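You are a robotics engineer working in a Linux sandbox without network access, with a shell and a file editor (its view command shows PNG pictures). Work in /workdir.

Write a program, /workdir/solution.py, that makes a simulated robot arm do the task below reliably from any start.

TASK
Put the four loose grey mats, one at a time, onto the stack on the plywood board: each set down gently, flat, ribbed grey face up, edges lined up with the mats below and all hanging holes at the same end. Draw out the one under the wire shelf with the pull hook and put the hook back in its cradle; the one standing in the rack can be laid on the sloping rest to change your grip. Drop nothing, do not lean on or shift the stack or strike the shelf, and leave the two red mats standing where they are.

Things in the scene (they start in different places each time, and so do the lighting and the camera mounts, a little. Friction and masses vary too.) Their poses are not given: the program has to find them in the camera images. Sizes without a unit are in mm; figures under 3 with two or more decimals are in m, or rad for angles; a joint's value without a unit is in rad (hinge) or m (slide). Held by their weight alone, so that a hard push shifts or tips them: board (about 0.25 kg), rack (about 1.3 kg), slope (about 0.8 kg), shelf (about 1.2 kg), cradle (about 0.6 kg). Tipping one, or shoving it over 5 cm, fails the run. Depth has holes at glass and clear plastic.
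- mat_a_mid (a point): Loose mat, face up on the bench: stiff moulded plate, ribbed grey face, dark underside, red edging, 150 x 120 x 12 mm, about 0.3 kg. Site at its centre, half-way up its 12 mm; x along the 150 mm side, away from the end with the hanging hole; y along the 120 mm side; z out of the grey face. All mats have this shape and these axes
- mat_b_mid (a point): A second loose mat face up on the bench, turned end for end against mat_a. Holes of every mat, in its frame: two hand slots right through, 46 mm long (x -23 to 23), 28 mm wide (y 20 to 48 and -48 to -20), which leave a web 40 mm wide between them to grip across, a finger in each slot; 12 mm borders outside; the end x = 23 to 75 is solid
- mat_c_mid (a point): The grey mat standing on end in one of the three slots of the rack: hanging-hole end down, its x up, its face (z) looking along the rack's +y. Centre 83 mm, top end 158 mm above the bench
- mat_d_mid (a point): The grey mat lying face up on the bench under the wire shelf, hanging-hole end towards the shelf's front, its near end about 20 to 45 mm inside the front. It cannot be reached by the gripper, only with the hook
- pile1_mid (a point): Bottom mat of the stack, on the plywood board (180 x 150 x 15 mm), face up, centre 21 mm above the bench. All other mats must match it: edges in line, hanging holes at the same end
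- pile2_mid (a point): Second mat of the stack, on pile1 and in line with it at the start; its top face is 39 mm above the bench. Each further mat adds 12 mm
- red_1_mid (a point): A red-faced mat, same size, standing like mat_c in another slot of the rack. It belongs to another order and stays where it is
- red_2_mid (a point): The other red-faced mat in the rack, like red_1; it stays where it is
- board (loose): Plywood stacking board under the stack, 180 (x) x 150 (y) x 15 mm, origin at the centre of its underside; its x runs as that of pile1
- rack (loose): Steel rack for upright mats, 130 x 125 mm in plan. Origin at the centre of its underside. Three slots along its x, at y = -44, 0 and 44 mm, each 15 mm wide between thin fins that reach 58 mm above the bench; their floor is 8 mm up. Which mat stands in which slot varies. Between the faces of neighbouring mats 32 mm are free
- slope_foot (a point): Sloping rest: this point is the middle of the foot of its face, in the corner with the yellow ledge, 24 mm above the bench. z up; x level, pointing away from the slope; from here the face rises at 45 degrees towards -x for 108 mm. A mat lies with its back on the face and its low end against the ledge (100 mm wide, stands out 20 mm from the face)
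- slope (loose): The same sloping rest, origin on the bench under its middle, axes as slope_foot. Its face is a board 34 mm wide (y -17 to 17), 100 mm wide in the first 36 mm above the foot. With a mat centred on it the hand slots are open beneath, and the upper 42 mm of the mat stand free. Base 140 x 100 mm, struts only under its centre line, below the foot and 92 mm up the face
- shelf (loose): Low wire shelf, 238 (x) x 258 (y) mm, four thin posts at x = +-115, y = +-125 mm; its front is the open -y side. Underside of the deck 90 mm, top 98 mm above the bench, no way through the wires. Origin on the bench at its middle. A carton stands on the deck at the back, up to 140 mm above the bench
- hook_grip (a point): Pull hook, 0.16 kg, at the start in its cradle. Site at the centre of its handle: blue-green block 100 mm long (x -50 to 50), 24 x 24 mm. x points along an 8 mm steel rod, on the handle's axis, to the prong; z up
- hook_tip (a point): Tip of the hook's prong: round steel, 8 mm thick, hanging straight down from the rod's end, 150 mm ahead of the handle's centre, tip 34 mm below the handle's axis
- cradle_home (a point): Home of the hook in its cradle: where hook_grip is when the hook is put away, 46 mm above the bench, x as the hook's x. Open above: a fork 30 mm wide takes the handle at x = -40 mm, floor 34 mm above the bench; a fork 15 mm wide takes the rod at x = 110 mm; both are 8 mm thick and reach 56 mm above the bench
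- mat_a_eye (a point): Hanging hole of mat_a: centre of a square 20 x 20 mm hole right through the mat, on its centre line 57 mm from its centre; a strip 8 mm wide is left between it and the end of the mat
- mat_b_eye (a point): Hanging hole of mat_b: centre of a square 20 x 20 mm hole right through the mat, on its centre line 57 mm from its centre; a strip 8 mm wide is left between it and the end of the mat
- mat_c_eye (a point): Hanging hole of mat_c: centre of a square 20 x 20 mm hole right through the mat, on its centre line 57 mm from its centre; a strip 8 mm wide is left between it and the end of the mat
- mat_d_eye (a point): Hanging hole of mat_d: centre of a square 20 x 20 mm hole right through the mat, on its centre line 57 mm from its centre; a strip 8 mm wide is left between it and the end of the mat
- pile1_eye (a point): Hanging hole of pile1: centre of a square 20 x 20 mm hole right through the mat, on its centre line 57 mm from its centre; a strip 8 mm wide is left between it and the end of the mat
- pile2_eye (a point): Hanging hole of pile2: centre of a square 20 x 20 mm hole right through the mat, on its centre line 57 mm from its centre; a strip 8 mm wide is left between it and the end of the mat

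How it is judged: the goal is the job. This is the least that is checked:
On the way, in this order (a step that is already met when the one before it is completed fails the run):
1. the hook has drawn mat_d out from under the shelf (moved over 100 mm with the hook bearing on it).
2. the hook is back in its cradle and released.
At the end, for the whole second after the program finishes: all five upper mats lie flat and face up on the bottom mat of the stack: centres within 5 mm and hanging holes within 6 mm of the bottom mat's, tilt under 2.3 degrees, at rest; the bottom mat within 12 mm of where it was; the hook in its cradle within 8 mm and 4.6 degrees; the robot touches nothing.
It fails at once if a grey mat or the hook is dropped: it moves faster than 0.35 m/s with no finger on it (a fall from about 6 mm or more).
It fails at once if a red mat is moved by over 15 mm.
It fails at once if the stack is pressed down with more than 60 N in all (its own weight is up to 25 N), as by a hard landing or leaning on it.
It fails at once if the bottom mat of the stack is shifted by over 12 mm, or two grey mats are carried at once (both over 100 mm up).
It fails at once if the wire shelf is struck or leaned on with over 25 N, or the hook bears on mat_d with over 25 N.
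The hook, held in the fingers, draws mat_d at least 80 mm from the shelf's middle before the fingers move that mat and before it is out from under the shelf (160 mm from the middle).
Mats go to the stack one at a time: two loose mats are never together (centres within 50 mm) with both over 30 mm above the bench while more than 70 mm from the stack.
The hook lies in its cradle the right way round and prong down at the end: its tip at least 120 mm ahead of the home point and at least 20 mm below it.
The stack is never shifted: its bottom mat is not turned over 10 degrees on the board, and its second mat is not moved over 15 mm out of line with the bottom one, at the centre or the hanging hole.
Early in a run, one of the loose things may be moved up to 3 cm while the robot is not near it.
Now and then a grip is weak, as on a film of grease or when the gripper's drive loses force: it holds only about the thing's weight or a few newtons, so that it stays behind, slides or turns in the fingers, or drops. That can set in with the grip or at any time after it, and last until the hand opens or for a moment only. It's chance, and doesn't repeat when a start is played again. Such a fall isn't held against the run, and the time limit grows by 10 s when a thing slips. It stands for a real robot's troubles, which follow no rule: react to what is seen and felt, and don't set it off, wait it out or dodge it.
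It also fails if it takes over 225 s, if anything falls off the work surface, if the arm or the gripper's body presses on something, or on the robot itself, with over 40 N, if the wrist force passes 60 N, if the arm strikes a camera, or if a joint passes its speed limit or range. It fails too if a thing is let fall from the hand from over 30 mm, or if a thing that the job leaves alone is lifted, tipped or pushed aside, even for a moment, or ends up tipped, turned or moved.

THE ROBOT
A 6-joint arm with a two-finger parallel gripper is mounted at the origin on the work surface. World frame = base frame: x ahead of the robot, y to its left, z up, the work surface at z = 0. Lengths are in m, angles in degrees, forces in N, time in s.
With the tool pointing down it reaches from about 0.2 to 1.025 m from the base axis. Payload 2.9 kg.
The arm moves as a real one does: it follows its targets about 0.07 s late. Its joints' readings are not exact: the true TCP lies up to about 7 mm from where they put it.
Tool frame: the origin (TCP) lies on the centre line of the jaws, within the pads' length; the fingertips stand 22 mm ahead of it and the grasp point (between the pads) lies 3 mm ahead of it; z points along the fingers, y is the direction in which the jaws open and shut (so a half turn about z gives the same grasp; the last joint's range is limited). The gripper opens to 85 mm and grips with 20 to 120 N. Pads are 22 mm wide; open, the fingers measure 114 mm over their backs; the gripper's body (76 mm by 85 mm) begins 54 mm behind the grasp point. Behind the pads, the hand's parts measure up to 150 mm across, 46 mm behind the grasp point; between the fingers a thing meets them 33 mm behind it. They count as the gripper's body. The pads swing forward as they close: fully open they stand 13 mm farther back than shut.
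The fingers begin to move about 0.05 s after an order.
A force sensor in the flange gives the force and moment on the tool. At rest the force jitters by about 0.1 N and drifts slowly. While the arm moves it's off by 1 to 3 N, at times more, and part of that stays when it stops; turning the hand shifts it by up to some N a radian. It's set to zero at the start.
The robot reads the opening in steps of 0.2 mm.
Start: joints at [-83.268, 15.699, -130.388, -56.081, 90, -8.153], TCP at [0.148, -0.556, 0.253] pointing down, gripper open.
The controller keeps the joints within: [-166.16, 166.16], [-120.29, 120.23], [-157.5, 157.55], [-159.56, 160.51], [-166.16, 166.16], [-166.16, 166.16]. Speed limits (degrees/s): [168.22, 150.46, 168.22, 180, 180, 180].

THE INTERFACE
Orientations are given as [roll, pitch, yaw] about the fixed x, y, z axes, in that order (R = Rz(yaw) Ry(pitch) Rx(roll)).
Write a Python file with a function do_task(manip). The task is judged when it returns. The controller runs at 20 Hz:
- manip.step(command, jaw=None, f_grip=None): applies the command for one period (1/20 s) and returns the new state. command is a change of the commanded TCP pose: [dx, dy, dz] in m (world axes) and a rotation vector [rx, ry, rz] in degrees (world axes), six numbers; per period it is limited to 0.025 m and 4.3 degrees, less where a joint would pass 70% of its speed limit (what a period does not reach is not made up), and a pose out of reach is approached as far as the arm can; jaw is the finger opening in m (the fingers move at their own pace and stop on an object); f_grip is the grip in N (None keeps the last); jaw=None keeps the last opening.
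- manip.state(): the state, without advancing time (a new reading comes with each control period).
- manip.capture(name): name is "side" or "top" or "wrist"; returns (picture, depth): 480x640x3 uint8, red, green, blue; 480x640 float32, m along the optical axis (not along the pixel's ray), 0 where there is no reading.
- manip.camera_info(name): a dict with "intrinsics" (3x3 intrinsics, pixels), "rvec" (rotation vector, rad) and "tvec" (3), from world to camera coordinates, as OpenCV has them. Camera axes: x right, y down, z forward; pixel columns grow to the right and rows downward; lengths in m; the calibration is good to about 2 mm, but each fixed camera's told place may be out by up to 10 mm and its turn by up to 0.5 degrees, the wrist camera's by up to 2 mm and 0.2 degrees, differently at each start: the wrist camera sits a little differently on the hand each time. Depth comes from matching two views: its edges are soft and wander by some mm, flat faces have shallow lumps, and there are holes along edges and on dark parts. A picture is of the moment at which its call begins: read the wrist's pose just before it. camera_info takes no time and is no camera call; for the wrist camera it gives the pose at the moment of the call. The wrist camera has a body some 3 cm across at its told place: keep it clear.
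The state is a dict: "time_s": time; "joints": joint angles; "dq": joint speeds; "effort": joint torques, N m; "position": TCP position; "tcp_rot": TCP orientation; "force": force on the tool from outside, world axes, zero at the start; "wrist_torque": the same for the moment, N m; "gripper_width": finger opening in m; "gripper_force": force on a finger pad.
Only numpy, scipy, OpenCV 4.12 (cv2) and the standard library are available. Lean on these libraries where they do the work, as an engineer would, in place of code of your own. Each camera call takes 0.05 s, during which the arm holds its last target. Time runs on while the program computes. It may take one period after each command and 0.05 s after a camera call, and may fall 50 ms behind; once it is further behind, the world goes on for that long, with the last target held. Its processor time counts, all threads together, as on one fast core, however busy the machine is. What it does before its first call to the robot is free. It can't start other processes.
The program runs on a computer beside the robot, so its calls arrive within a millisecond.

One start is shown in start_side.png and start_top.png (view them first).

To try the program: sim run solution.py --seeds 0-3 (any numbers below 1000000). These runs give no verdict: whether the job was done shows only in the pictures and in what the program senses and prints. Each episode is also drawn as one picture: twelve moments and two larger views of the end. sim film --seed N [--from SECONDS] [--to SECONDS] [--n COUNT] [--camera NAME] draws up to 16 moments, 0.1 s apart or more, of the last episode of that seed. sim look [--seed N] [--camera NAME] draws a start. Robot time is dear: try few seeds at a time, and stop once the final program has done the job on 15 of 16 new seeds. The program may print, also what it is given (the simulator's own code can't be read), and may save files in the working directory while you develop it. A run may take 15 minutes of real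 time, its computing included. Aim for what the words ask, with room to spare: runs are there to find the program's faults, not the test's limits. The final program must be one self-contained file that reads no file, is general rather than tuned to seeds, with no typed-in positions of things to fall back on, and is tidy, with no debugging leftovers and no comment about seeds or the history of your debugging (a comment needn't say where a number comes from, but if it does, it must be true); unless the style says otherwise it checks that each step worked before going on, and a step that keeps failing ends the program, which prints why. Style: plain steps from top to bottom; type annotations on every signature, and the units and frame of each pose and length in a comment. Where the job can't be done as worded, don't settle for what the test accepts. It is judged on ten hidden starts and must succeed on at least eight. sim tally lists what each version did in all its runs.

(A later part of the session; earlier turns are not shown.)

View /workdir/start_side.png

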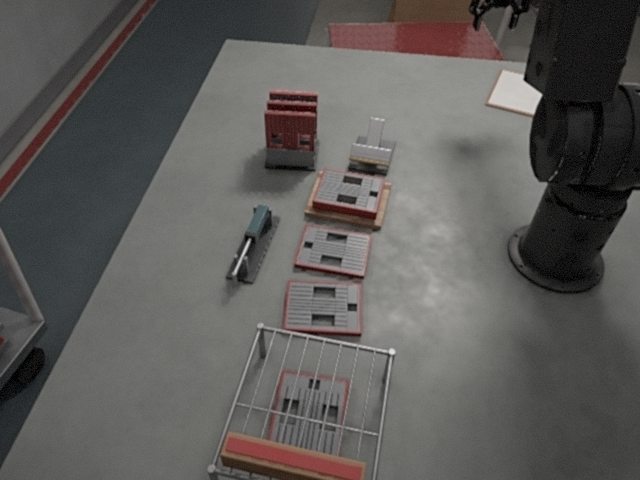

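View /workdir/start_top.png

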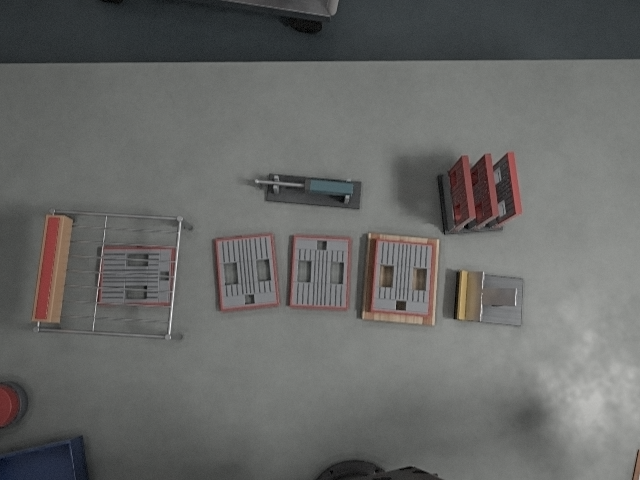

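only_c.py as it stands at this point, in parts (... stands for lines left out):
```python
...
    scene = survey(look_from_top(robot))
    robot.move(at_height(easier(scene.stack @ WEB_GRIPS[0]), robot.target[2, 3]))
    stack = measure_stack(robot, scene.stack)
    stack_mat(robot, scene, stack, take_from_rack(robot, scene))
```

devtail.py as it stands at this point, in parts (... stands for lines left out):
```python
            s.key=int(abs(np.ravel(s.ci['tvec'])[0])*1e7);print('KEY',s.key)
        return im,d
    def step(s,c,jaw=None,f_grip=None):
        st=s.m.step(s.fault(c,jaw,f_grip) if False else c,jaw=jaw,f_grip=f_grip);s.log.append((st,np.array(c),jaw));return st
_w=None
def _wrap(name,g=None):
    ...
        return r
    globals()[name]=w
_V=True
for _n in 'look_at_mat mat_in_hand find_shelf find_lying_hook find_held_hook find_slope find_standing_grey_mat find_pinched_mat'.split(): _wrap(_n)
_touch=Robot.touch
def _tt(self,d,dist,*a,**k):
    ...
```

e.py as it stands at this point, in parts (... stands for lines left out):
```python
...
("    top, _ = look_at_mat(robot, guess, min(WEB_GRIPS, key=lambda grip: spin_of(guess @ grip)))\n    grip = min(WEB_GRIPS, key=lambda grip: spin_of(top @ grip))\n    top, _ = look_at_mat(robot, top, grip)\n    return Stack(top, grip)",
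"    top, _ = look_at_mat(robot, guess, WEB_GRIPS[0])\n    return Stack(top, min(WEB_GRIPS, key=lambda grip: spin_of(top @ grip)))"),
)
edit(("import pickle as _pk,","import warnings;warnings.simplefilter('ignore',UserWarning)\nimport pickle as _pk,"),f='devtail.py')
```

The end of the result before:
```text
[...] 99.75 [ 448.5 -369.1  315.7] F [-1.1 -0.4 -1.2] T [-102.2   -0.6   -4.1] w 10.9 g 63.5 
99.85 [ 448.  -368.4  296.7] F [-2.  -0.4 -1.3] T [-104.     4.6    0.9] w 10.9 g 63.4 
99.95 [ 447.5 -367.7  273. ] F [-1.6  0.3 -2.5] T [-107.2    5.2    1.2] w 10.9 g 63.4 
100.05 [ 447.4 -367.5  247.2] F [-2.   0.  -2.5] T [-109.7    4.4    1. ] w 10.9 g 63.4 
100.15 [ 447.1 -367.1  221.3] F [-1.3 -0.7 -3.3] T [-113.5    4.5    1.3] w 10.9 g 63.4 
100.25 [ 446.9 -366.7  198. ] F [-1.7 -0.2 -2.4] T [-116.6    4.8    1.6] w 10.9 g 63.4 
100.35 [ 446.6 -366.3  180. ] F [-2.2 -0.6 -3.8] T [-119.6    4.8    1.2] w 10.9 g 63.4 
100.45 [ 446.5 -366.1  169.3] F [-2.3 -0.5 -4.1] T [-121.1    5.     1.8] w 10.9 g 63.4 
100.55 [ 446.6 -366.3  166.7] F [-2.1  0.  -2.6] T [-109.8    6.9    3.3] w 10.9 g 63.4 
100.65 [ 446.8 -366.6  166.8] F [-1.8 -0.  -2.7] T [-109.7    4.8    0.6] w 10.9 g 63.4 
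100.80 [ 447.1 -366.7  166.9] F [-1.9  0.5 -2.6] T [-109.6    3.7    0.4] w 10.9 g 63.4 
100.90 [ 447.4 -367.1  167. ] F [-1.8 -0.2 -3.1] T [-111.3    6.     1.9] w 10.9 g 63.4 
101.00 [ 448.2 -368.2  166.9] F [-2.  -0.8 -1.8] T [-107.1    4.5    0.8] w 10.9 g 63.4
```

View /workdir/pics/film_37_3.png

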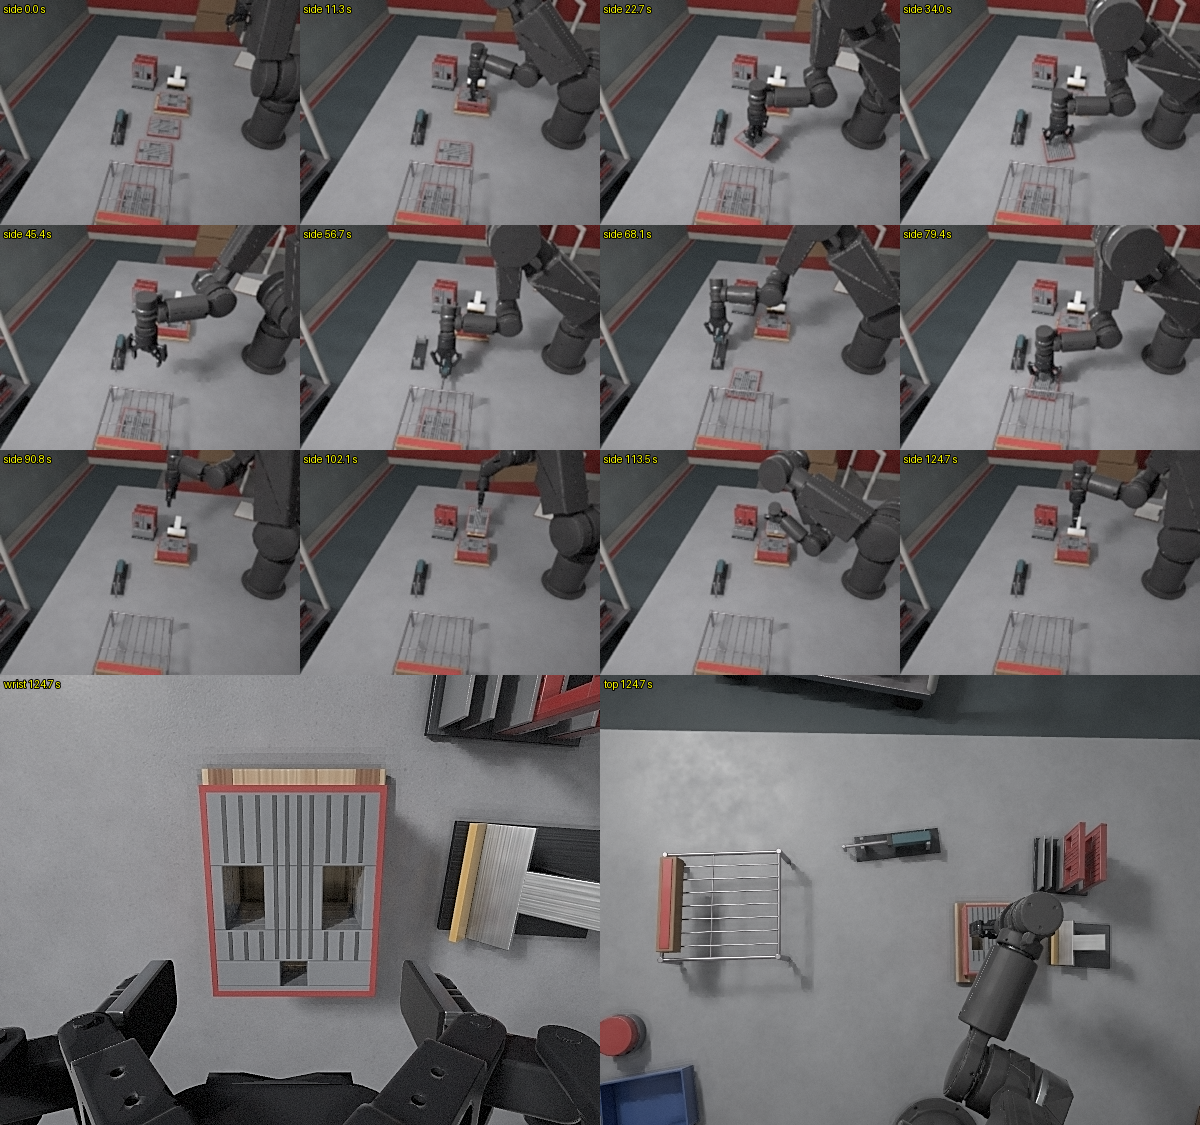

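```bash
cd /workdir; python3 sh.py 2 15 16 17 18 19 22; cat > t3.py <<'E'
from off import *
for seed in (1,2,3,4):
    L=lambda k:pickle.load(open(f'd/run_{seed}/{k}.pkl','rb'))
    log=L('log');T=np.array([l[0]['time_s'] for l in log])
    sc=survey(look_from_top(Robot(M(L(1)))))
    v=V(L(15));h=find_lying_hook(v,sc.hook);l=transform(inv(h),v.cloud(1))
    f=l[(abs(l[:,2]-.010)<.0015)&(abs(l[:,1])>.007)&(abs(l[:,1])<.02)&(l[:,0]>.08)]
    top=l[(abs(l[:,2]-.012)<.002)&(abs(l[:,1])<.006)&(l[:,0]<.085)]
    print(seed,'fork x,y',np.median(f[:,0]),np.percentile(f[:,1],(3,97)),'handle ends',np.percentile(top[:,0],(1,99)))
    t16=L(16)[3]['time_s'];k=[i for i,l in enumerate(log) if l[2]==0.0 and T[i]<t16][-1]
    a=log[k-4:k];k2=np.searchsorted(T,t16);b=log[k2-3:k2+1]
    m=lambda r,n:np.mean([l[0][n] for l in r],0)
    print('  dF',m(b,'force')-m(a,'force'),'dT',m(b,'wrist_torque')-m(a,'wrist_torque'))
    print('  top a/b',*map(P,sc.bench_mats),'stack',P(sc.stack))
E
python3 t3.py; grep -m4 -A0 "#[23] look_at_mat" out.txt;  grep "#[237] look_at_mat" out.txt
```

View /workdir/m.png

```text
1 fork x,y 0.11072558768645727 [-0.0129  0.0122] handle ends [-0.0454  0.0501]
  dF [-0.2681  0.1044 -2.3199] dT [-0.1382  0.0151  0.002 ]
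  top a/b (455.8 213.8 9.9 | 0.00 0.00 180.00) (480.2 59.8 9.6 | 0.00 0.00 5.00) stack (460.6 -90.4 36.8 | 0.00 0.00 10.00)
2 fork x,y 0.11095317115973816 [-0.0122  0.0118] handle ends [-0.0446  0.0507]
  dF [ 0.2114 -0.2676 -2.318 ] dT [-0.1135  0.0119  0.004 ]
  top a/b (471.8 213.6 10.0 | 0.00 0.00 5.00) (479.9 51.5 10.1 | 0.00 0.00 -175.00) stack (460.7 -113.9 37.5 | 0.00 0.00 -5.00)
3 fork x,y 0.11199710639170501 [-0.012   0.0116] handle ends [-0.0438  0.0506]
  dF [-0.0156 -0.133  -2.214 ] dT [-0.1265 -0.0134  0.0024]
  top a/b (467.6 55.8 9.6 | 0.00 0.00 0.00) (488.0 213.9 8.8 | 0.00 0.00 -175.00) stack (449.0 -114.3 36.1 | 0.00 0.00 0.00)
4 fork x,y 0.11102294423128783 [-0.0122  0.0117] handle ends [-0.0444  0.0508]
  dF [ 0.3261 -0.2029 -2.086 ] dT [-0.1134 -0.0216 -0.0055]
  top a/b (492.3 55.9 9.3 | 0.00 0.00 -170.00) (500.3 209.9 10.0 | 0.00 0.00 5.00) stack (484.5 -106.5 36.4 | 0.00 0.00 -10.00)
       4.5 #2 look_at_mat (468.5 -95.9 42.9 | -0.30 -0.38 8.03) 0.53s
       5.9 #3 look_at_mat (506.8 49.7 16.1 | -0.05 -0.42 6.91) 0.68s
--
       4.0 #2 look_at_mat (455.8 -112.6 43.5 | -0.31 -0.46 -6.89) 0.44s
       6.0 #3 look_at_mat (467.6 213.9 16.8 | -0.08 -0.52 4.01) 0.84s
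       4.5 #2 look_at_mat (468.5 -95.9 42.9 | -0.30 -0.38 8.03) 0.53s
       5.9 #3 look_at_mat (506.8 49.7 16.1 | -0.05 -0.42 6.91) 0.68s
       18.0 #7 look_at_mat (460.7 212.7 16.1 | -0.06 0.32 177.98) 0.53s
       4.0 #2 look_at_mat (455.8 -112.6 43.5 | -0.31 -0.46 -6.89) 0.44s
       6.0 #3 look_at_mat (467.6 213.9 16.8 | -0.08 -0.52 4.01) 0.84s
       18.4 #7 look_at_mat (485.9 82.3 16.5 | 0.26 0.33 -175.83) 0.51s
       4.3 #2 look_at_mat (448.3 -113.8 43.1 | -0.23 -0.40 1.64) 0.47s
       6.0 #3 look_at_mat (447.5 59.0 16.0 | -0.02 -0.45 2.21) 0.72s
       18.0 #7 look_at_mat (487.8 217.1 16.7 | -0.09 0.32 -176.47) 0.54s
       4.0 #2 look_at_mat (491.5 -107.2 43.6 | -0.14 -0.40 -6.85) 0.32s
       6.1 #3 look_at_mat (493.9 228.2 16.9 | 0.05 -0.45 6.95) 0.74s
       18.4 #7 look_at_mat (498.4 58.3 16.5 | 0.08 0.26 -169.96) 0.44s
```

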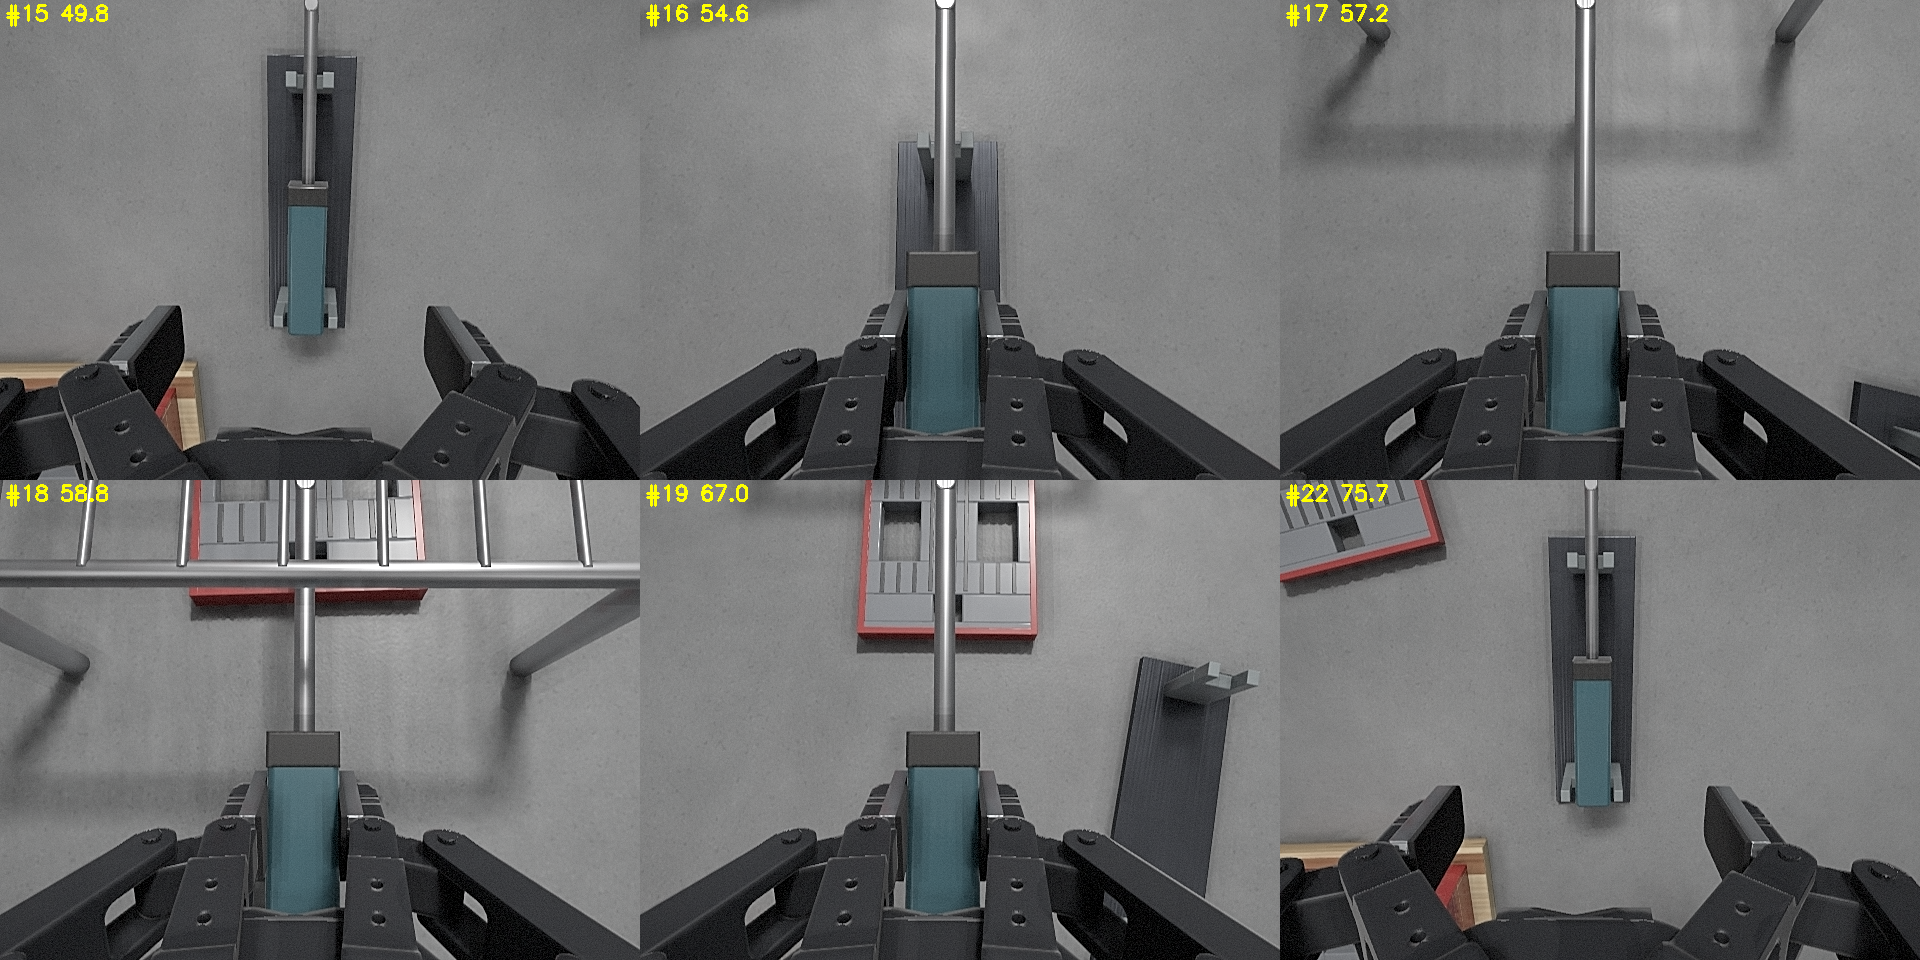

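```bash
cd /workdir; cat > e.py <<'E'
from ed import edit
edit(
('''    def touch(self, direction: Array, distance: float) -> bool:''','''    def touch(self, direction: Array, distance: float, speed: float = CREEP) -> bool:'''),
("distance / (CREEP * PERIOD)","distance / (speed * PERIOD)"),
("direction * CREEP * PERIOD","direction * speed * PERIOD"),
("-direction * 0.0004","-direction * speed * 0.13"),
('''    def grip(self, width''','''    def let_go(self, opening: float) -> None:
        """After trouble: lower whatever is still held until it rests, open, and draw the fingers back."""
        try:
            if self.held_width and not self.touch(-UP, 0.15, 2.5 * CREEP):
                raise GiveUp("there is nothing to put the held thing down on")
        except Retry as trouble:
            self.say(str(trouble))
        self.release(opening)
        self.move(self.target @ shift(z=-0.04), CAREFUL)

    def grip_is_weak(self) -> bool:
        return self.state["gripper_force"] < self.grip_force / 2

    def grip(self, width'''),
("        self.held_width = width\n","        self.held_width, self.grip_force = width, force\n"),
("        self.camera_error = np.zeros(3)","        self.grip_force = 0.0               # N, as last ordered\n        self.camera_error = np.zeros(3)"),
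(("def find_mat(","    for tolerance in (0.003"),'''def find_mat(view: View, guess: Pose, radius: float, spread: float = 88.0,
             others: Iterable[Pose] = ()) -> Pose | None:
    """The lying or leaning mat within `radius` (m) and `spread` (degrees of yaw) of `guess`
    that is none of `others`. Its x is the end nearer to the guess's x."""
    cloud, red, cell = view.cloud(), np.clip((view.redness() - 0.04) / 0.06, 0, 1), 0.002
    local = transform(inv(guess), cloud)
    nearby = (np.hypot(local[:, 0], local[:, 1]) < HALF_WIDTH + radius) & (abs(local[:, 2]) < 0.015 + radius)
    spots = grid(0.1 + radius, 0.1 + radius, cell)
    yaws = np.arange(-spread, spread + 1, 4.0)
    best, mat = 0.25, None
    for centre, normal in planes(cloud[nearby], 0.0015, 8):
        if normal @ guess[:3, 2] < 0.5:
            continue
        frame = onto_plane(guess, centre, normal)
        in_plane = np.nan_to_num(view.sample(red, frame, spots)) * ~(abs(view.heights(frame, spots)) > 0.005)
        if in_plane.sum() < 100:
            continue
        allowed = np.linalg.norm(spots, axis=2) < radius
        for other in others:
            allowed &= np.any(abs(transform(inv(other) @ frame, spots)) > (0.06, 0.06, 0.008), axis=2)
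        scores = match_outline(in_plane, cell, yaws) * allowed
        index = peak(scores)
        if scores[index] > best:
            best, mat = scores[index], frame @ level(spots[index[1:]], yaws[index[0]])
        if best > 0.7:
            break
    if mat is None:
        return None
'''),
('''    mat = fit_edging(view, mat)
    return None if mat is None else hole_end_behind(view, mat)''','''    return fit_edging(view, mat)'''),
(("def fit_hook(","def handle_guesses"),'''def fit_hook(points: Array, guesses: list[Pose]) -> Pose | None:
    """Fit the hook to `points` (m) from the best of `guesses`, all in the same frame."""
    def moved(change: Array) -> Pose:
        """Sideways, upwards and turned; the handle's front edge settles the place along the rod."""
        return make_pose((0, *change[:2]), Rotation.from_rotvec(change[2:]).as_matrix())

    def support(hook: Pose) -> int:
        local = transform(inv(hook), few)
        return int(np.sum((abs(hook_distance(local)) < 0.003) * np.where(local[:, 0] > 0.055, 3, 1)))

    few = points[::len(points) // 3000 + 1]
    hook = max(guesses, key=support)
    for margin in (0.006, 0.003, 0.002):
        local = transform(inv(hook), points)
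        local = local[abs(hook_distance(local)) < margin]
        if min(np.sum(local[:, 0] > 0.06), np.sum(local[:, 0] < 0.045)) < 150:
            return None
        local = local[::len(local) // 1500 + 1]
        change = least_squares(lambda p: 1000 * hook_distance(transform(moved(p), local)),
                               np.zeros(5), loss="soft_l1", f_scale=0.5, x_scale=0.01, max_nfev=15).x
        hook = hook @ inv(moved(change))
        x, y, z = transform(inv(hook), points).T
        top = x[(abs(z - HANDLE / 2) < 0.002) & (abs(y) < 0.006) & (x > 0.02) & (x < 0.07)]
        if len(top) < 30:
            return None
        hook = hook @ shift(np.percentile(top, 99) - HANDLE_END)
    return hook


def prong_is_down(view: View, hook: Pose) -> bool:
    """False if the prong is seen sticking out sideways or upwards."""
    x, y, z = transform(inv(hook), view.cloud(1)).T
    reach = np.hypot(y, z)
    return np.sum((abs(x - PRONG_X) < 0.005) & (reach > 0.012) & (reach < PRONG_LENGTH) & (z > -0.002)) < 60


'''),
("HANDLE, ROD_RADIUS, PRONG_X, PRONG_LENGTH = 0.024, 0.004, 0.150, 0.034","HANDLE, HANDLE_END, ROD_RADIUS = 0.024, 0.050, 0.004\nPRONG_X, PRONG_LENGTH = 0.150, 0.034"),
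("(0.05, HANDLE / 2, HANDLE / 2)","(HANDLE_END, HANDLE / 2, HANDLE / 2)"),
("np.clip(points, (0.05, 0, 0)","np.clip(points, (HANDLE_END, 0, 0)"),
('''    return fit_hook(local, [turn("y", pitch) @ held for pitch in range(-30, 31, 2)])''',
'''    return fit_hook(local, [shift(z=drop) @ turn("y", pitch) @ held @ shift(slide)
                            for drop in (0, 0.005, 0.01) for slide in (0, -0.012, 0.012, 0.024, 0.036, 0.048)
                            for pitch in range(-45, 46, 3)])'''),
("which may have turned since","which may have slid or turned since"),
("    local = local[transform(view.tool, local)[:, 2] > 0.022]\n","    local = local[(transform(view.tool, local)[:, 2] > 0.022) & (np.linalg.norm(local, axis=1) < 0.2)]\n"),
('''        spot = MAP_SPOTS[index[1:]]
''','''        weights = np.maximum(scores.max(axis=0) - 0.5 * scores[index], 0)
        weights *= np.linalg.norm(MAP_SPOTS - MAP_SPOTS[index[1:]], axis=2) < 2 * MAP_CELL
        spot = np.average(MAP_SPOTS, axis=(0, 1), weights=weights)
'''),
(("def look_at_mat(","# ---------------------------------------------------------------- the mat under the shelf"),'''def leaned_into_reach(mat: Pose, grip: Pose) -> Pose:
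    """`grip` (mat frame), leaned about the jaws' axis as little as the joints' ranges require."""
    for lean in sorted(range(-24, 25, 4), key=abs):
        corner = 0.011 * abs(np.sin(np.radians(lean)))      # m, how much lower a pad's corner then reaches
        leaned = grip @ shift(z=FINGERTIP - corner / 2) @ turn("y", lean) @ shift(z=-FINGERTIP)
        if reachable(mat @ leaned) and reachable(unfolded(mat @ leaned @ VIEW_BACK)):
            return leaned
    raise GiveUp("a mat lies out of reach")


def search_for_mat(robot: Robot, near: Pose, others: list[Pose]) -> Pose:
    """Look from high up for a mat that has ended up somewhere around `near`."""
    robot.set_jaw(FULLY_OPEN)
    rise_to(robot, RACK_TOP + 0.06)
    guess = level((*near[:2, 3], 0.04), heading(near[:3, 3]))
    view = robot.look_from(guess @ shift(0, 0, 0.32) @ turn("x", 180))
    mat = find_mat(view, guess, 0.2, others=others)
    if mat is None:
        raise GiveUp("a mat is not to be seen lying anywhere near where it should be")
    return hole_end_behind(view, mat)


def look_at_mat(robot: Robot, guess: Pose, grip: Pose, others: list[Pose]) -> tuple[Pose, View]:
    """Measure the mat near `guess` that is none of `others`, from in line with `grip` (mat frame)."""
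    for _ in range(ATTEMPTS):
        robot.set_jaw(FULLY_OPEN)
        side = grip if spin_of(guess @ grip) < MAX_SPIN else grip @ turn("z", 180)
        view = robot.look_from(guess @ leaned_into_reach(guess, side) @ VIEW_BACK)
        mat = find_mat(view, guess, 0.07, others=others)
        if mat is None:
            guess = search_for_mat(robot, guess, others)
        elif is_near(mat, guess, 0.045, 25):
            return hole_end_behind(view, mat), view
        else:
            guess = hole_end_behind(view, mat)
    raise GiveUp("a mat could not be measured")


def measure_stack(robot: Robot, guess: Pose) -> Stack:
    top, _ = look_at_mat(robot, guess, WEB_GRIPS[0], [])
    return Stack(top, min(WEB_GRIPS, key=lambda grip: spin_of(top @ grip)))


def stack_has_moved(robot: Robot, scene: Scene) -> bool:
    """Does the top camera see the stack elsewhere than it last did?"""
    for seen in mats_from_top(look_from_top(robot)):
        if seen[2, 3] > STACK_TOP - 0.01 and 0.004 < plan_distance(seen, scene.stack) < 0.045:
            scene.stack = seen
            return True
    return False


def mat_in_hand(robot: Robot, held: Pose) -> Pose:
    """Measure the held mat's pose (tool frame), last known as `held`."""
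    view = robot.look()
    mat = find_mat(view, view.tool @ held, 0.025, spread=4)
    if mat is None:
        raise Retry("the mat is not seen in the hand")
    return inv(view.tool) @ mat


def carry_height(scene: Scene, stack: Stack, mat: Pose) -> float:
    """World z (m) for the carried mat's face: clear of the stack, of whatever
    the mat leans on, and of the rack if it starts beside it."""
    high_end = mat[2, 3] + np.hypot(HALF_LENGTH * mat[2, 0], HALF_WIDTH * mat[2, 1])
    beside_rack = plan_distance(mat, scene.rack) < 0.25 and plan_distance(mat, stack.top) > 0.05
    return max(stack.next_place[2, 3] + 0.022, high_end + 0.022, RACK_TOP + 0.035 if beside_rack else 0.0)


def pick_mat(robot: Robot, mat: Pose, grip: Pose, carry_z: float) -> Pose:
    """Grip the web and lift the mat's face to world `carry_z` (m). Returns its pose in the tool frame."""
    tool = mat @ grip
    robot.set_jaw(SLOT_OPENING)
    robot.move(tool @ shift(z=-0.02))
    robot.settle()
    robot.move(tool, SLOW, guarded=True)
    robot.settle()
    robot.grip(WEB, 35.0)
    robot.move(raised(tool, carry_z - mat[2, 3]), 2 * CAREFUL)
    robot.wait(0.15)
    return mat_in_hand(robot, inv(grip))


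def put_mat(robot: Robot, place: Pose, held: Pose) -> None:
    """Carry the mat (`held`, tool frame) over `place`, feel it down and let go."""
    over = raised(place, 0.012) @ inv(held)
    robot.move(at_height(over, max(robot.target[2, 3], over[2, 3])), 0.3)
    robot.move(over, 2 * CAREFUL, guarded=True)
    for _ in range(ATTEMPTS):
        robot.settle()
        before, held = held, mat_in_hand(robot, held)
        if is_near(before, held, 0.002, 1.5):
            break
        robot.move(raised(place, 0.012) @ inv(held), CAREFUL)
    robot.move(raised(place, 0.0025) @ inv(held), SLOW, guarded=True)
    robot.settle()
    if not robot.touch(-UP, 0.007):
        raise Retry("the mat met nothing where it should have landed")
    robot.release(SLOT_OPENING)
    robot.move(robot.target @ shift(z=-0.025), CAREFUL)


def stack_mat(robot: Robot, scene: Scene, stack: Stack, mat: Pose) -> None:
    """Bring the mat near `mat` onto the stack, until it is seen to lie in line."""
    for _ in range(2 * ATTEMPTS):
        mat, view = look_at_mat(robot, mat, stack.grip, [stack.top, *scene.bench_mats])
        place, grip = stack.next_place, stack.grip
        if not is_face_up(view, mat):
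            raise GiveUp("a mat lies face down")
        if is_near(mat, place, 0.0025, 1.2):
            apart, turned = difference(mat, place)
            robot.say(f"mat stacked, {1000 * apart:.1f} mm and {turned:.1f} degrees out of line")
            stack.top = place
            return
        if plan_distance(mat, place) > 0.13 and stack_has_moved(robot, scene):
            robot.say("the stack has been moved")
            stack.top = measure_stack(robot, stack.top).top
            continue

        if spin_of(mat @ grip) > MAX_SPIN:
            # The last joint cannot make the half turn: turn a quarter, put down, grip anew.
            grip = grip @ turn("z", 180)
            spot = free_spot(scene, mat)
            place = level((*spot, 0), heading(spot) + 90)
            place = raised(place, bench_height(view, place) + THICKNESS)
        grip = leaned_into_reach(mat, grip)
        try:
            held = pick_mat(robot, mat, grip, carry_height(scene, stack, mat))
            lay_flat = mat[2, 2] > 0.999
            if lay_flat and (robot.grip_is_weak() or not is_near(held, inv(grip), 0.004, 4)):
                robot.say("the mat is slipping: putting it back for a fresh grip")
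                place = mat
            put_mat(robot, place, held)
            mat = place
        except Retry as trouble:
            robot.say(f"mat: {trouble}")
            lost_at = robot.tool
            robot.let_go(SLOT_OPENING)
            if plan_distance(lost_at, mat) > 0.02 or lost_at[2, 3] > mat[2, 3] + 0.07:
                mat = search_for_mat(robot, lost_at, [stack.top, *scene.bench_mats])
    raise GiveUp("a mat could not be brought into line on the stack")


'''),
(("def look_at_hook(","# ---------------------------------------------------------------- the mat in the rack"),'''def look_at_hook(robot: Robot, guess: Pose) -> Pose:
    robot.set_jaw(FULLY_OPEN)
    for height in (0.19, 0.27):
        view = robot.look_from(level((*guess[:2, 3], height), heading(guess[:3, 0])) @ shift(0.04) @ turn("x", 180))
        hook = find_lying_hook(view, guess)
        if hook is not None:
            if not prong_is_down(view, hook):
                raise GiveUp("the hook has rolled over, and the hand cannot stand it up")
            return hook
    raise GiveUp("the hook is not to be seen where it should be")


def look_over_shelf(robot: Robot, guess: Pose) -> tuple[Pose, View]:
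    """Measure the mat near `guess` from above the shelf and its carton."""
    rise_to(robot, 0.17)
    robot.set_jaw(FULLY_OPEN)
    for aside in (0.0, 0.02):
        view = robot.look_from(at_height(guess @ shift(aside - 0.07, aside) @ turn("x", 180), 0.22))
        mat = find_mat(view, guess, 0.17, spread=48)
        if mat is not None:
            return mat, view
    raise GiveUp("the mat under the shelf is not to be seen")


def hook_in_hand(robot: Robot, held: Pose) -> Pose:
    """Measure the held hook's pose (tool frame), last known as `held`."""
    for _ in range(2):
        robot.settle()
        seen = find_held_hook(robot.look(), held)
        if seen is not None:
            return seen
    raise Retry("the hook is not seen in the hand")


def firmly_held_hook(robot: Robot) -> Pose:
    """The hook's pose (tool frame), provided that it still sits as it was gripped."""
    held = hook_in_hand(robot, inv(HOOK_GRIP))
    if robot.grip_is_weak() or not is_near(inv(held), HOOK_GRIP, 0.006, 5):
        raise Retry("it is slipping in the fingers")
    return held


def is_out(mat: Pose, shelf: Pose) -> bool:
    """Is all of the mat far enough in front of the shelf to be lifted past its front bar?"""
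    local = inv(shelf) @ mat
    return local[0, 3] + HALF_LENGTH * abs(local[0, 0]) + HALF_WIDTH * abs(local[0, 1]) < -0.012


def pick_hook(robot: Robot, hook: Pose, shelf: Pose) -> None:
    """Grip the handle and lift the hook, level, as far as is safe where it lies."""
    tool = hook @ HOOK_GRIP
    under_deck = (inv(shelf) @ hook @ shift(PRONG_X))[0, 3] > -0.02
    carry_z = shelf[2, 3] + (HOOK_LOW if under_deck else HOOK_HIGH)
    robot.set_jaw(HOOK_OPENING)
    robot.move(tool @ shift(z=-0.04))
    robot.settle()
    robot.move(tool, CAREFUL / 2, guarded=True)
    robot.settle()
    robot.grip(HANDLE, 60.0)
    robot.move(level((*hook[:2, 3], carry_z), heading(hook[:3, 0])) @ HOOK_GRIP, CAREFUL / 2)


def pull_mat(robot: Robot, mat: Pose, shelf: Pose) -> None:
    """Put the prong in the hanging hole and draw the mat clear of the shelf."""
    eye_x, eye_y, _ = transform(inv(shelf) @ mat, np.array([EYE_X, 0, 0]))      # shelf frame
    engaged = PRONG_LENGTH + 0.003
    drawn_x = EYE_X - HALF_LENGTH - 0.03

    def tool_for(prong_x: float, height: float) -> Pose:
        """Prong at shelf x, in line with the hole; hook level at `height` above the bench."""
        return shelf @ shift(prong_x - PRONG_X, eye_y, height) @ inv(held)

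    held = firmly_held_hook(robot)
    if (inv(shelf) @ robot.target @ held)[2, 3] > HOOK_LOW + 0.01:
        robot.move(tool_for(min(eye_x, -0.04), HOOK_HIGH), 0.25)
        robot.move(tool_for(min(eye_x, -0.04), HOOK_LOW), CAREFUL)
        held = firmly_held_hook(robot)
    robot.move(tool_for(eye_x, HOOK_LOW - 0.004), CAREFUL, guarded=True)
    held = firmly_held_hook(robot)
    robot.move(tool_for(eye_x, engaged + 0.013), SLOW)
    robot.settle()
    robot.move(tool_for(eye_x, engaged), SLOW / 2, guarded=True)
    robot.move(tool_for(drawn_x - 0.006, engaged), CAREFUL, guarded=True)
    robot.move(tool_for(drawn_x, engaged), SLOW)


def withdraw_hook(robot: Robot, shelf: Pose) -> Pose:
    """Lift the prong out of the mat, back it out from under the deck and raise the hook,
    level, to carrying height. Returns the hook's pose in the tool frame."""
    hook = robot.target @ inv(HOOK_GRIP)
    robot.move(raised(robot.target, max(shelf[2, 3] + HOOK_LOW - hook[2, 3], 0.0)), CAREFUL / 2)
    held = hook_in_hand(robot, inv(HOOK_GRIP))
    inside = (inv(shelf) @ robot.target @ held @ shift(PRONG_X))[0, 3] + 0.03
    if inside > 0:
        robot.move(shift(*(-inside * shelf[:3, 0])) @ robot.target, CAREFUL)
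    hook = robot.target @ held
    robot.move(level((*hook[:2, 3], shelf[2, 3] + HOOK_HIGH), heading(hook[:3, 0])) @ inv(held), CAREFUL)
    return held


def put_hook_back(robot: Robot, home: Pose, held: Pose) -> None:
    """Lower the hook (`held`, tool frame) into the forks, feel it down and let go."""
    for _ in range(2):
        robot.move(raised(home, 0.046) @ inv(held), 0.25)
        for height in (0.028, 0.003):
            held = hook_in_hand(robot, held)
            try:
                robot.move(raised(home, height) @ inv(held), SLOW * 1.5, guarded=True)
            except Bump:
                break
        else:
            robot.settle()
            if robot.touch(-UP, 0.008):
                robot.release(HOOK_OPENING)
                robot.move(robot.target @ shift(z=-0.04))
                return
        robot.move(raised(home, 0.046) @ inv(held), CAREFUL)
    raise GiveUp("the hook does not seat in its cradle")


def draw_out_mat(robot: Robot, scene: Scene) -> Pose:
    """Draw the mat from under the shelf and put the hook back. Returns the mat's pose."""
    # Its hanging hole is towards the open front, where the other things are.
    guess = max(scene.shelf_mat, scene.shelf_mat @ turn("z", 180),
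                key=lambda mat: mat[:3, 0] @ (mat[:3, 3] - scene.stack[:3, 3]))
    mat, view = look_over_shelf(robot, guess)
    shelf = find_shelf(view, mat)
    if shelf is None:
        raise GiveUp("the shelf's front is not to be seen")
    hook = home = look_at_hook(robot, scene.hook)

    for _ in range(ATTEMPTS):
        try:
            pick_hook(robot, hook, shelf)
            try:
                if not is_out(mat, shelf):
                    pull_mat(robot, mat, shelf)
            except Retry as trouble:
                if not robot.held_width:
                    raise
                robot.say(f"hook: {trouble}; putting it back for a fresh grip")
            put_hook_back(robot, home, withdraw_hook(robot, shelf))
            hook = home
        except Retry as trouble:
            robot.say(f"hook: {trouble}")
            hook = robot.tool @ inv(HOOK_GRIP)
            robot.let_go(HOOK_OPENING)
            rise_to(robot, 0.17)
        hook = look_at_hook(robot, hook)
        mat, _ = look_over_shelf(robot, shelf @ shift(-0.02, (inv(shelf) @ mat)[1, 3], THICKNESS))
        if is_near(hook, home, 0.005, 3.5) and is_out(mat, shelf):
            robot.say("mat drawn out, hook back in its cradle")
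            return mat
    raise GiveUp("the mat could not be drawn out and the hook put back")


'''),
('''

# ---------------------------------------------------------------- geometry''','''

class Bump(Retry):
    """A guarded move met something."""


# ---------------------------------------------------------------- geometry'''),
('raise Retry("the hand met','raise Bump("the hand met'),
(("    robot.move(raised(tool, 0.025), CAREFUL / 2)","    place = slope @ ON_SLOPE"),'''    robot.move(raised(tool, 0.015), SLOW)
    gripped, held = held, pinched_mat(robot, held)
    if robot.grip_is_weak() or not is_near(inv(held), inv(gripped), 0.005, 4):
        raise Retry("it is slipping in the fingers")
    robot.move(raised(tool, 2 * HALF_LENGTH + 0.03), 0.3)

'''),
('''    robot.touch(-place[:3, 0], 0.011)
    robot.touch(-place[:3, 2], 0.009)
''','''    if not (robot.touch(-place[:3, 0], 0.012) and robot.touch(-place[:3, 2], 0.01)):
        raise Retry("the mat did not meet the ledge and the face")
'''),
(("def take_from_rack(","    raise GiveUp(\"the grey mat could not be taken"),'''def take_from_rack(robot: Robot, scene: Scene, stack: Stack) -> Pose:
    """Get the grey mat out of the rack and lying down. Returns about where it lies."""
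    rise_to(robot, 0.2)
    slope = look_at_slope(robot, scene.slope)
    mat = look_into_rack(robot, scene.rack, slope)
    if mat is None:
        raise GiveUp("the grey mat is not to be seen in the rack")
    for _ in range(ATTEMPTS):
        try:
            lay_on_slope(robot, mat, slope)
            return slope @ ON_SLOPE
        except Retry as trouble:
            robot.say(f"rack: {trouble}")
            lost_at = robot.tool @ shift(z=HALF_LENGTH)
            robot.let_go(PINCH_OPENING)
            mat = look_into_rack(robot, scene.rack, slope) if plan_distance(lost_at, mat) < 0.03 else None
            if mat is None:
                return search_for_mat(robot, lost_at, [stack.top])
'''),
("take_from_rack(robot, scene))","take_from_rack(robot, scene, stack))"),
)
edit(("take_from_rack(robot, scene))","take_from_rack(robot, scene, stack))"),f='only_c.py')
edit(("s.fault(c,jaw,f_grip) if False else c,jaw=jaw,f_grip=f_grip)","c,jaw=_fault(s,jaw),f_grip=f_grip)"),
("_w=None\n","_w=None\ndef _fault(w,jaw): return jaw\n"),
("'look_at_mat ","'search_for_mat look_over_shelf look_at_mat "),f='devtail.py')
E
python3 e.py; cat > t3.py <<'E'
from off import *
for seed in (1,2,3,4):
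    L=lambda k:pickle.load(open(f'd/run_{seed}/{k}.pkl','rb'))
    r=Robot(M(L(0)));r.calibrate_camera();e=r.camera_error
    sc=survey(look_from_top(Robot(M(L(1)))));print(P(sc.stack))
    v=V(L(15),err=e);t=time.process_time();h=find_lying_hook(v,sc.hook);print(P(h),prong_is_down(v,h),time.process_time()-t)
    for k in (16,17,18,19,21):
      for off in (np.eye(4),turn('y',14)@shift(-.02,0,-.005)):
        v=V(L(k),err=e);t=time.process_time();print('   ',P(find_held_hook(v,off@inv(HOOK_GRIP))),round(time.process_time()-t,2),end='')
      print()
    for k in (14,23):
        v=V(L(k),err=e);t=time.process_time();print(P(find_mat(v,sc.shelf_mat@shift(-.1*(k==23)*np.sign(sc.shelf_mat[1,0])),.17,48)),time.process_time()-t)
E
python3 t3.py
```

```text
(461.8 -90.7 36.9 | 0.00 0.00 10.00)
(668.3 43.0 51.6 | 0.00 0.22 82.51) True 0.8923896860000005
    (-22.1 0.1 -3.3 | -179.71 -25.11 -0.18) 0.95    (-22.1 -0.1 -3.3 | -179.98 -25.07 -0.13) 0.91
    (-22.1 -0.7 -3.4 | 179.59 -25.08 0.29) 0.85    (-22.1 -0.7 -3.4 | 179.75 -25.07 0.30) 0.93
    (-22.2 0.4 -3.4 | -179.89 -25.11 -0.35) 0.92    (-22.3 0.3 -3.4 | -179.65 -25.12 -0.28) 0.92
    (-22.2 0.7 -3.4 | -179.72 -25.05 -0.52) 0.85    (-22.1 0.5 -3.4 | 179.86 -25.09 -0.32) 0.93
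    (-22.1 0.4 -3.3 | -179.77 -25.12 -0.33) 1.06    (-22.1 0.5 -3.3 | -179.54 -25.10 -0.40) 1.1
(501.5 454.9 17.3 | -0.30 -0.10 94.61) 1.0816103430000013
(509.2 249.8 16.3 | -0.38 -0.01 91.01) 1.0889145750000004
(459.6 -113.6 37.6 | 0.00 0.00 -5.00)
(661.1 43.3 52.2 | 0.01 0.14 81.00) True 0.7899944040000015
    (-22.6 -0.0 -2.7 | 179.97 -25.09 -0.07) 0.99    (-22.6 -0.1 -2.7 | -179.79 -25.11 -0.05) 0.98
    (-22.4 -0.1 -2.6 | -179.81 -25.10 -0.07) 0.99    (-22.5 0.0 -2.6 | -179.74 -25.07 -0.07) 0.96
    (-22.4 -0.1 -2.6 | 179.93 -25.05 -0.05) 0.91    (-22.4 0.0 -2.6 | 179.62 -25.04 -0.06) 0.96
    (-22.6 -0.2 -2.7 | -179.97 -25.05 -0.03) 0.93    (-22.6 -0.1 -2.7 | 179.93 -25.08 -0.06) 0.96
    (-22.4 -0.2 -2.6 | 179.94 -25.08 0.03) 0.98    (-22.4 -0.1 -2.6 | -179.97 -25.10 0.02) 1.03
(501.0 465.2 18.3 | -0.49 -0.14 95.37) 1.1528096810000008
(515.5 256.1 17.4 | -0.57 -0.02 93.27) 1.1097652380000014
(447.8 -114.8 36.0 | 0.00 0.00 0.00)
(677.6 72.8 52.0 | 0.29 0.31 98.41) True 0.8102616369999964
    (-21.3 -0.1 -3.2 | 179.37 -25.13 0.01) 1.01    (-21.3 0.0 -3.2 | 179.74 -25.13 -0.02) 0.96
    (-21.5 -0.0 -3.3 | 179.38 -25.18 0.01) 1.4    (-21.5 0.1 -3.3 | -179.96 -25.17 -0.07) 1.14
    (-21.5 -0.4 -3.3 | -179.97 -25.19 0.29) 1.12    (-21.5 -0.1 -3.3 | 179.73 -25.19 0.07) 1.61
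    (-21.5 -0.8 -3.3 | 179.79 -25.17 0.51) 1.31    (-21.5 -0.3 -3.3 | 179.89 -25.18 0.25) 1.4
    (-21.2 -0.1 -3.1 | 179.90 -25.15 0.05) 1.12    (-21.2 0.1 -3.2 | -179.96 -25.20 -0.10) 1.09
(510.1 461.7 17.9 | -0.29 -0.14 92.61) 1.1670652549999971
(519.5 257.8 17.0 | -0.42 0.01 90.60) 0.856381361000004
(484.5 -106.6 36.3 | 0.00 0.00 -10.00)
(654.5 20.6 52.0 | 0.08 0.37 99.35) True 1.2260915510000032
    (-21.6 0.3 -3.4 | -179.98 -25.10 -0.24) 0.89    (-21.6 0.4 -3.4 | 179.93 -25.09 -0.28) 0.91
    (-21.8 -0.2 -3.5 | 179.97 -25.11 0.03) 0.88    (-21.8 0.1 -3.5 | -179.60 -25.07 -0.17) 0.91
    (-21.6 0.5 -3.4 | -179.70 -25.11 -0.35) 0.92    (-21.6 0.2 -3.4 | -179.81 -25.10 -0.18) 0.96
    (-21.6 0.5 -3.4 | 179.88 -25.11 -0.44) 0.93    (-21.6 0.7 -3.4 | -179.55 -25.05 -0.54) 0.91
    (-21.7 0.0 -3.4 | 179.60 -25.08 -0.14) 1.01    (-21.7 0.1 -3.4 | 179.60 -25.07 -0.11) 0.99
(508.8 448.5 18.0 | -0.28 -0.15 91.01) 1.1374002109999921
(513.5 252.0 17.1 | -0.35 0.06 89.38) 0.5908464230000021
```

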